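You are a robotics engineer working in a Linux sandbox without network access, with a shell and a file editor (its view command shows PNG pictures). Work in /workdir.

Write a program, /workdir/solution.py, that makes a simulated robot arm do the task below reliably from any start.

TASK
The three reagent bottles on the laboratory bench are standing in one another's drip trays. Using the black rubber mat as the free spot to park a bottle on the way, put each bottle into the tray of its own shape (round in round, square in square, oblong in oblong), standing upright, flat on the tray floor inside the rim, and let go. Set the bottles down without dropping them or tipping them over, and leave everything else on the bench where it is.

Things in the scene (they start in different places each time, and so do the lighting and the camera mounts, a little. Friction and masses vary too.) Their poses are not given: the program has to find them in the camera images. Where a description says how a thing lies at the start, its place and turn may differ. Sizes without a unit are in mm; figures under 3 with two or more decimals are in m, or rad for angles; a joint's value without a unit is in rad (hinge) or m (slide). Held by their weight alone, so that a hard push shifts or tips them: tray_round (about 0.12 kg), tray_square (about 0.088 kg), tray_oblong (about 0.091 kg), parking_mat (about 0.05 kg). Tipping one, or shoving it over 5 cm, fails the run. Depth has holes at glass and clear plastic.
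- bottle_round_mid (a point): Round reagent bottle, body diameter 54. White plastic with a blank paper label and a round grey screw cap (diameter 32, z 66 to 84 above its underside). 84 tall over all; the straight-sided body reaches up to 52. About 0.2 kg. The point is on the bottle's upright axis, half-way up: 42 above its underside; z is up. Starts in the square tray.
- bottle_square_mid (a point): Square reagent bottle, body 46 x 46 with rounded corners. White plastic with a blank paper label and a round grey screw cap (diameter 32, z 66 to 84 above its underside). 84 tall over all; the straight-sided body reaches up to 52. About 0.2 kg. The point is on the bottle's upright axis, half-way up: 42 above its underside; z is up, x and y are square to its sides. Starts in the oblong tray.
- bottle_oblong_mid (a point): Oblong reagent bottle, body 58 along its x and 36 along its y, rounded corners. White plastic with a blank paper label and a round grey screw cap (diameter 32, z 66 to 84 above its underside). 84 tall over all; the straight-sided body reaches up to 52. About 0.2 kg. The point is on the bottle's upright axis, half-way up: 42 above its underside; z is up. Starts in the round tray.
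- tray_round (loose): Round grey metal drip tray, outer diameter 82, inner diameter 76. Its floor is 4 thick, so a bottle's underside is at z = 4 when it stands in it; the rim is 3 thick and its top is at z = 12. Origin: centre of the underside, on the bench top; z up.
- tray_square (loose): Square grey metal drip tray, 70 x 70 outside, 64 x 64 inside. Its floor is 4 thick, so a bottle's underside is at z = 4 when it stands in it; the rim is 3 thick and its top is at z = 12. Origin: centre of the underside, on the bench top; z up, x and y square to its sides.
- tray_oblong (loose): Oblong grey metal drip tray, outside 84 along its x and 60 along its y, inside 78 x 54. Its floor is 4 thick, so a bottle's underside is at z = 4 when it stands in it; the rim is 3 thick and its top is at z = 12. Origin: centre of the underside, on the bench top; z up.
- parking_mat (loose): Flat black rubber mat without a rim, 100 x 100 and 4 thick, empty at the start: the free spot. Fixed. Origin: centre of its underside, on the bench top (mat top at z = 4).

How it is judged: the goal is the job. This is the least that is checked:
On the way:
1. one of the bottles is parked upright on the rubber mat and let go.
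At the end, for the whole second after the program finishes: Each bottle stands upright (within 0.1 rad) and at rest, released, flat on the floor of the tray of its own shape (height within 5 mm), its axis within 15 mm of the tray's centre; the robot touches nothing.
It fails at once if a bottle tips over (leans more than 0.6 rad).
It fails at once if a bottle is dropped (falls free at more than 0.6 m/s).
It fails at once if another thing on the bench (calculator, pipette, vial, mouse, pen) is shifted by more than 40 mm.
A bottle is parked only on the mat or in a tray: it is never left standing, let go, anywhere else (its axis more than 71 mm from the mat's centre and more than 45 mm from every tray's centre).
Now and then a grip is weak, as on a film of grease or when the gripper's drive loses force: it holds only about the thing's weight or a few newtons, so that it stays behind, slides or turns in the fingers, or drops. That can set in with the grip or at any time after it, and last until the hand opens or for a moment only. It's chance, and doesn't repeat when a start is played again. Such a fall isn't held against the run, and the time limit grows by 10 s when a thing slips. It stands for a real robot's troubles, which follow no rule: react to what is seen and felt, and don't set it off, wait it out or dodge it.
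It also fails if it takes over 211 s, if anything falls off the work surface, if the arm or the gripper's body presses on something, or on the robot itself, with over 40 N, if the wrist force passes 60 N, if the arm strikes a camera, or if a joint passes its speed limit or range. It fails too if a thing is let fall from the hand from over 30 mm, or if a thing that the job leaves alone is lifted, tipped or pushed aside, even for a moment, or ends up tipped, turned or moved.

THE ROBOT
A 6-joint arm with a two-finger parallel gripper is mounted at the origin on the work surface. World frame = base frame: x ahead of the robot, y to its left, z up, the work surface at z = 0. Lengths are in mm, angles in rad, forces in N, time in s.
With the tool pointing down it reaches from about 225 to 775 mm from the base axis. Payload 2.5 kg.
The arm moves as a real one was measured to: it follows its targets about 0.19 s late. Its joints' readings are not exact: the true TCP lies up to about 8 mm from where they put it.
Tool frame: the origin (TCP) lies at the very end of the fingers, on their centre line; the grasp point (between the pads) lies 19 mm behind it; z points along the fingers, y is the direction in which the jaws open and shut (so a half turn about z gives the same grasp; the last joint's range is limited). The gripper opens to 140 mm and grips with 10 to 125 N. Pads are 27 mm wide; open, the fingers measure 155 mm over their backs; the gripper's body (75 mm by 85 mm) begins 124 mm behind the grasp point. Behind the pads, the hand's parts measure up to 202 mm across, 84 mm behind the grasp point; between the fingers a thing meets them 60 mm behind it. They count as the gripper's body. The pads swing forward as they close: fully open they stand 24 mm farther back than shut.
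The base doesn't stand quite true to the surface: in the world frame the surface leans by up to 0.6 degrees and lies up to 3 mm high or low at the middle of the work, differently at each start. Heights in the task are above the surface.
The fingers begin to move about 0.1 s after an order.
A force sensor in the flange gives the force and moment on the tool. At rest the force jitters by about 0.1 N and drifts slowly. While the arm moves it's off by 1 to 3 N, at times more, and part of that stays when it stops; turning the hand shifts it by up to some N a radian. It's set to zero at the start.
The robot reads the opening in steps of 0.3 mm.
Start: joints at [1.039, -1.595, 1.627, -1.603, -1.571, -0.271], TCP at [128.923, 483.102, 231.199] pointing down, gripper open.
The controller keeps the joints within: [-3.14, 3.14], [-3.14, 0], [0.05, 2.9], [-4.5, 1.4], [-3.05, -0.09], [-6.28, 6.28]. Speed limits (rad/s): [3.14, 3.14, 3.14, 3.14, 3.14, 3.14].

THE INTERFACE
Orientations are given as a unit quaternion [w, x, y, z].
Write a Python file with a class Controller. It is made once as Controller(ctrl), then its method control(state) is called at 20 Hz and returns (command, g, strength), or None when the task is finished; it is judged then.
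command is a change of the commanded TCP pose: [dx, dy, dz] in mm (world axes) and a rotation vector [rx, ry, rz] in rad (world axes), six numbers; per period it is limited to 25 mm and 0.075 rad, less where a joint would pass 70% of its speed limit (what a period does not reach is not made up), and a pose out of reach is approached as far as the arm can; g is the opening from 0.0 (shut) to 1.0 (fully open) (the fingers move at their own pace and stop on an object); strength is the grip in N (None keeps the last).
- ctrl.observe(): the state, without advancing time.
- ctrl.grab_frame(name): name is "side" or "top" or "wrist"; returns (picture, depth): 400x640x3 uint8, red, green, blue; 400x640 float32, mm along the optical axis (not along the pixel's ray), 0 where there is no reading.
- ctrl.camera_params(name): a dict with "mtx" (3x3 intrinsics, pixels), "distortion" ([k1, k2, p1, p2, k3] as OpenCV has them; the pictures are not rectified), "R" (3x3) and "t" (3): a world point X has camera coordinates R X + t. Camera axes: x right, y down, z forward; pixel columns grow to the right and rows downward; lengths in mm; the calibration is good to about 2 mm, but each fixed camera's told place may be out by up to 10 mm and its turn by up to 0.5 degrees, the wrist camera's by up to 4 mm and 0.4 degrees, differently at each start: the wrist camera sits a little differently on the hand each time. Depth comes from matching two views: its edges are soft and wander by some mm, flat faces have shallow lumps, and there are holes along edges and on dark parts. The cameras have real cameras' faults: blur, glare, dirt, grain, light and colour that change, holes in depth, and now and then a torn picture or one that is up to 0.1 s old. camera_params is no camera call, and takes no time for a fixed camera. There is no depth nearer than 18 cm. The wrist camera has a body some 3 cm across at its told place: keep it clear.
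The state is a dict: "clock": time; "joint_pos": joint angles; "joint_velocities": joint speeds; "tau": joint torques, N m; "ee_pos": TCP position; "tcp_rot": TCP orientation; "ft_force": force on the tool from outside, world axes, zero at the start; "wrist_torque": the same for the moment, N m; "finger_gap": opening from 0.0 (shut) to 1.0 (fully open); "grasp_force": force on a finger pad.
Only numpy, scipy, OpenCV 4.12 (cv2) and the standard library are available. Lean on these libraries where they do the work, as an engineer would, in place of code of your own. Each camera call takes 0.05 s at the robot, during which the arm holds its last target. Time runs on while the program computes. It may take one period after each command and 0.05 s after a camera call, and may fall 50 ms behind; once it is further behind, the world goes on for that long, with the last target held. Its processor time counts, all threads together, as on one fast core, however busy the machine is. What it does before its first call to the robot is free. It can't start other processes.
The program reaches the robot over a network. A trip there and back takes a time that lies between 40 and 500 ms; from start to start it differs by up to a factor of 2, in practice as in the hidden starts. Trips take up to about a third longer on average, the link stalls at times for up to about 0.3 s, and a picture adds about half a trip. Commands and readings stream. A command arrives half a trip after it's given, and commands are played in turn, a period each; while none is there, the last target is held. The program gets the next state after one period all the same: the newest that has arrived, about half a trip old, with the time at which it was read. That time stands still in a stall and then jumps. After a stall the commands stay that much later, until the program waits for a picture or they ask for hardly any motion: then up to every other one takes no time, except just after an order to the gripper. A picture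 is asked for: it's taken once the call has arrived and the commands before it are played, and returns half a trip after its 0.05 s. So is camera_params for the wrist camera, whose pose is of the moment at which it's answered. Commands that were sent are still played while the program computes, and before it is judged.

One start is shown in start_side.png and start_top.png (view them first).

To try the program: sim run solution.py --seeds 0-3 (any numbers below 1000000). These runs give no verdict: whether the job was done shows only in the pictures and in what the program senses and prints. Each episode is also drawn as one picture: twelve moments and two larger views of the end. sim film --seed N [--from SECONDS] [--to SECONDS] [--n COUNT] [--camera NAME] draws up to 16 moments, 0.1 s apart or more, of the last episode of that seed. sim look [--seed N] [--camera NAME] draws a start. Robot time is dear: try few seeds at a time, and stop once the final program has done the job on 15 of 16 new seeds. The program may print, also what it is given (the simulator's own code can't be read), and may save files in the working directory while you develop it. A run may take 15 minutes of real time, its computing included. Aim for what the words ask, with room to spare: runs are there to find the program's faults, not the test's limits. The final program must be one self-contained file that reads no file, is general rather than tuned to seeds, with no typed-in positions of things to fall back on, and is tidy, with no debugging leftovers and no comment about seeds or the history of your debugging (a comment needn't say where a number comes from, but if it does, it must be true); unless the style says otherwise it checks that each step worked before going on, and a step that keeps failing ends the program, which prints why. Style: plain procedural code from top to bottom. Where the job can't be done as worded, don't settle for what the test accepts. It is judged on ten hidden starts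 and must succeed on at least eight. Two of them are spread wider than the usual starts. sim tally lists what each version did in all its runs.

View /workdir/start_side.png

View /workdir/start_top.png

```bash
cd /workdir; ls -la; sim --help; sim run --help; sim look --help; sim film --help; nproc; python3 -c "import cv2,scipy,numpy;print(cv2.__version__,scipy.__version__,numpy.__version__)"; python3 -c "import matplotlib"
```

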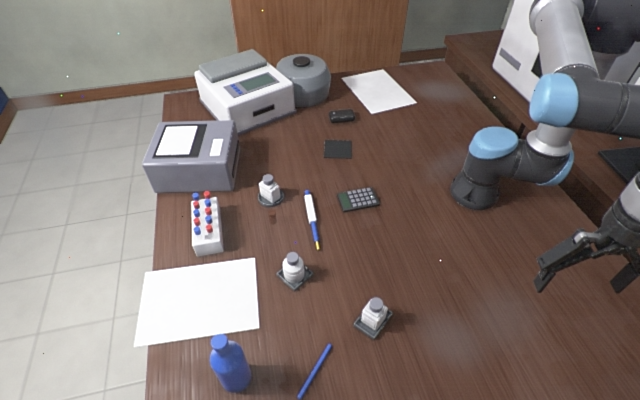

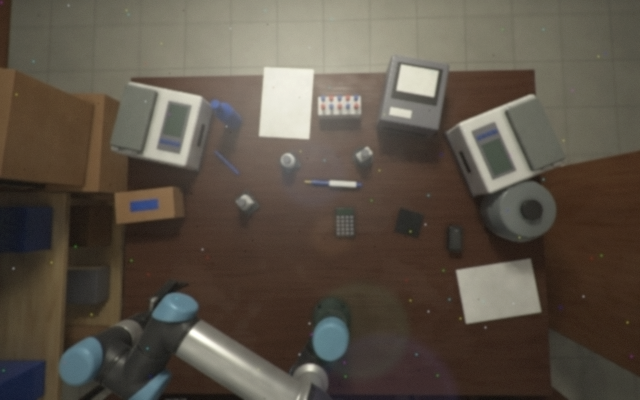

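```text
total 604
drwxr-xr-x  3 agent agent   4096 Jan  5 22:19 .
drwxr-xr-x 23 root  root    4096 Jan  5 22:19 ..
drwxr-xr-x  2 agent agent   4096 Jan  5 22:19 pics
-rw-r--r--  1 agent agent 295888 Jan  1  1970 start_side.png
-rw-r--r--  1 agent agent 307135 Jan  1  1970 start_top.png
usage: sim [-h] {run,look,film,tally} ...

positional arguments:
  {run,look,film,tally}

options:
  -h, --help            show this help message and exit
usage: sim run [-h] [--seeds SEEDS] [--film] program

positional arguments:
  program

options:
  -h, --help     show this help message and exit
  --seeds SEEDS
  --film
usage: sim look [-h] [--seed SEED] [--camera CAMERA]

options:
  -h, --help       show this help message and exit
  --seed SEED
  --camera CAMERA
usage: sim film [-h] [--seed SEED] [--from START] [--to STOP] [--n N]
                [--camera CAMERA]

options:
  -h, --help       show this help message and exit
  --seed SEED
  --from START
  --to STOP
  --n N
  --camera CAMERA
4
4.12.0 1.16.1 2.3.5
Traceback (most recent call last):
  File "<string>", line 1, in <module>
    import matplotlib
ModuleNotFoundError: No module named 'matplotlib'
```

```bash
cd /workdir; mkdir -p dev data; cat > dev/p0.py <<'E'
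import numpy as np, pickle, time, os
np.set_printoptions(precision=3,suppress=True,linewidth=150)
class Controller:
    def __init__(s,c): s.c=c
    def control(s,st):
        print(st)
        d={'st':st}
        for n in ['top','side','wrist']:
            d[n]=(s.c.grab_frame(n),s.c.camera_params(n))
            p=d[n][1]
            print(n,p,-np.array(p['R']).T@p['t'],s.c.observe()['clock'])
        d['top2']=s.c.grab_frame('top')
        k=len(os.listdir('/workdir/data'))
        pickle.dump(d,open('/workdir/data/s_%d.pkl'%(int(abs(d['top'][1]['t'][0])*1000)),'wb'))
        return None
E
time sim run dev/p0.py --seeds 0-1; ls data pics; sim look --seed 2; sim look --seed 2 --camera wrist
```

```text
seed 0: ran (3.23 s)
  peaks (forces smoothed over 0.04 s; joint_speed as a share of its limit): {'wrist_N': 0.03, 'joint_speed': 0.0}
  printed:
    {'clock': 0.0, 'joint_pos': array([ 1.039, -1.595,  1.627, -1.604, -1.571, -0.271]), 'joint_velocities': array([ 0.001, -0.001, -0.002, -0.001, -0.002, -0.   ]), 'tau': array([  0.059, -22.334, -23.688,  -2.702,  -0.013,   0.027]), 'ee_pos': array([128.925, 483.101, 231.199]), 'tcp_rot': array([0.   , 0.793, 0.609, 0.   ]), 'ft_force': array([0., 0., 0.]), 'wrist_torque': array([-0.   , -0.001,  0.001]), 'grasp_force': 0.0, 'finger_gap': 1.0005357142857143}
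    top {'mtx': array([[293.467,   0.   , 327.033],
           [  0.   , 293.467, 193.567],
           [  0.   ,   0.   ,   1.   ]]), 'distortion': array([0., 0., 0., 0., 0.]), 'R': array([[-0.01 , -1.   , -0.004],
           [-0.997,  0.01 , -0.078],
           [ 0.078,  0.003, -0.997]]), 't': array([ -10.844,  520.872, 1163.223])} [ 428.874  -19.722 1200.079] 0.2667
    side {'mtx': array([[391.97,   0.  , 324.31],
           [  0.  , 391.51, 203.04],
           [  0.  ,   0.  ,   1.  ]]), 'distortion': array([-0.053,  0.058,  0.   ,  0.   , -0.019]), 'R': array([[-0.979,  0.204,  0.02 ],
           [ 0.138,  0.729, -0.671],
           [-0.151, -0.654, -0.741]]), 't': array([ 506.149,  -22.15 , 1250.49 ])} [687.528 730.554 902.218] 0.7167
    wrist {'mtx': array([[389.92,   0.  , 318.7 ],
           [  0.  , 389.38, 199.3 ],
           [  0.  ,   0.  ,   1.  ]]), 'distortion': array([-0.054,  0.062,  0.   ,  0.   , -0.021]), 'R': array([[ 0.966, -0.258,  0.   ],
           [-0.252, -0.943,  0.217],
           [-0.056, -0.21 , -0.976]]), 't': array([  4.909, 459.56 , 566.944])} [142.729 553.534 453.733] 1.375
seed 1: ran (3.74 s)
  peaks (forces smoothed over 0.04 s; joint_speed as a share of its limit): {'wrist_N': 0.02, 'joint_speed': 0.0}
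  printed:
    {'clock': 0.0, 'joint_pos': array([ 1.039, -1.595,  1.627, -1.604, -1.571, -0.271]), 'joint_velocities': array([-0.001,  0.   , -0.003,  0.   ,  0.002,  0.002]), 'tau': array([ -0.167, -22.018, -23.677,  -2.71 ,   0.053,   0.062]), 'ee_pos': array([128.925, 483.101, 231.199]), 'tcp_rot': array([0.   , 0.793, 0.609, 0.   ]), 'ft_force': array([0., 0., 0.]), 'wrist_torque': array([0.011, 0.008, 0.004]), 'grasp_force': 0.0, 'finger_gap': 1.0005357142857143}
    top {'mtx': array([[293.467,   0.   , 327.033],
           [  0.   , 293.467, 193.567],
           [  0.   ,   0.   ,   1.   ]]), 'distortion': array([0., 0., 0., 0., 0.]), 'R': array([[-0.02 , -1.   , -0.003],
           [-0.997,  0.021, -0.079],
           [ 0.079,  0.002, -0.997]]), 't': array([  11.774,  509.682, 1180.223])} [ 415.4     -0.612 1216.669] 0.35
    side {'mtx': array([[391.97,   0.  , 324.31],
           [  0.  , 391.51, 203.04],
           [  0.  ,   0.  ,   1.  ]]), 'distortion': array([-0.053,  0.058,  0.   ,  0.   , -0.019]), 'R': array([[-0.971,  0.241, -0.006],
           [ 0.182,  0.716, -0.674],
           [-0.158, -0.655, -0.739]]), 't': array([ 498.269,  -50.522, 1273.22 ])} [694.233 750.316 909.384] 0.925
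    wrist {'mtx': array([[389.92,   0.  , 318.7 ],
           [  0.  , 389.38, 199.3 ],
           [  0.  ,   0.  ,   1.  ]]), 'distortion': array([-0.054,  0.062,  0.   ,  0.   , -0.021]), 'R': array([[ 0.966, -0.258,  0.   ],
           [-0.252, -0.943,  0.217],
           [-0.056, -0.21 , -0.976]]), 't': array([  4.914, 459.561, 566.942])} [142.725 553.536 453.731] 1.7917
2 run
data:
s_10843.pkl
s_11774.pkl

pics:
picture: /workdir/pics/look_1.png
picture: /workdir/pics/look_2.png

real	0m5.559s
user	0m0.017s
sys	0m0.012s
```

View /workdir/pics/look_1.png

View /workdir/pics/look_2.png

```bash
cd /workdir; ls -la . dev data pics; sim tally
```

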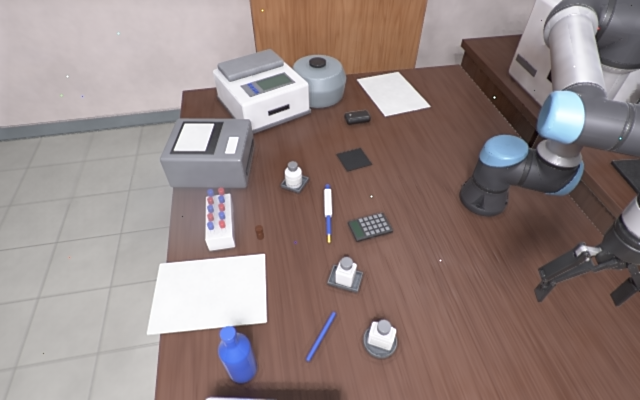

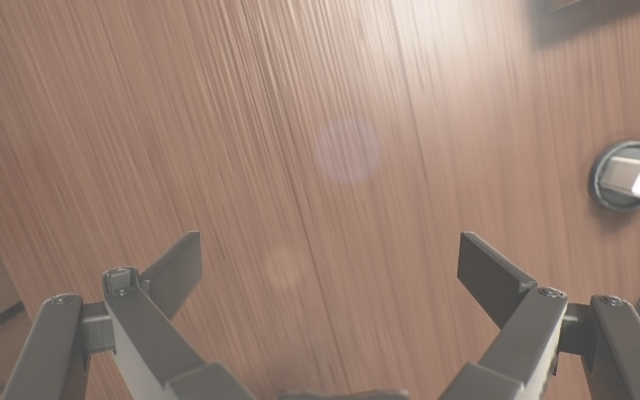

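```text
.:
total 612
drwxr-xr-x  5 agent agent   4096 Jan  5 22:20 .
drwxr-xr-x 23 root  root    4096 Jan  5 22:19 ..
drwxr-xr-x  2 agent agent   4096 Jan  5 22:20 data
drwxr-xr-x  2 agent agent   4096 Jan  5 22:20 dev
drwxr-xr-x  2 agent agent   4096 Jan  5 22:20 pics
-rw-r--r--  1 agent agent 295888 Jan  1  1970 start_side.png
-rw-r--r--  1 agent agent 307135 Jan  1  1970 start_top.png

data:
total 14016
drwxr-xr-x 2 agent agent    4096 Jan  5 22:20 .
drwxr-xr-x 5 agent agent    4096 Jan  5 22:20 ..
-rw-r--r-- 1 agent agent 7170272 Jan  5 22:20 s_10843.pkl
-rw-r--r-- 1 agent agent 7170272 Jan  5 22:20 s_11774.pkl

dev:
total 12
drwxr-xr-x 2 agent agent 4096 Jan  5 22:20 .
drwxr-xr-x 5 agent agent 4096 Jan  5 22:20 ..
-rw-r--r-- 1 agent agent  599 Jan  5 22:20 p0.py

pics:
total 544
drwxr-xr-x 2 agent agent   4096 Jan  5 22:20 .
drwxr-xr-x 5 agent agent   4096 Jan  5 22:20 ..
-rw-r--r-- 1 agent agent 266533 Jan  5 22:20 look_1.png
-rw-r--r-- 1 agent agent 277234 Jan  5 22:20 look_2.png
version 1, dev/p0.py: 2 runs, on seeds 0-1; peak wrist force 0 N, highest fall 0 mm, largest shift of a thing to be left alone 0 mm
The program as it stands hasn't run.
```

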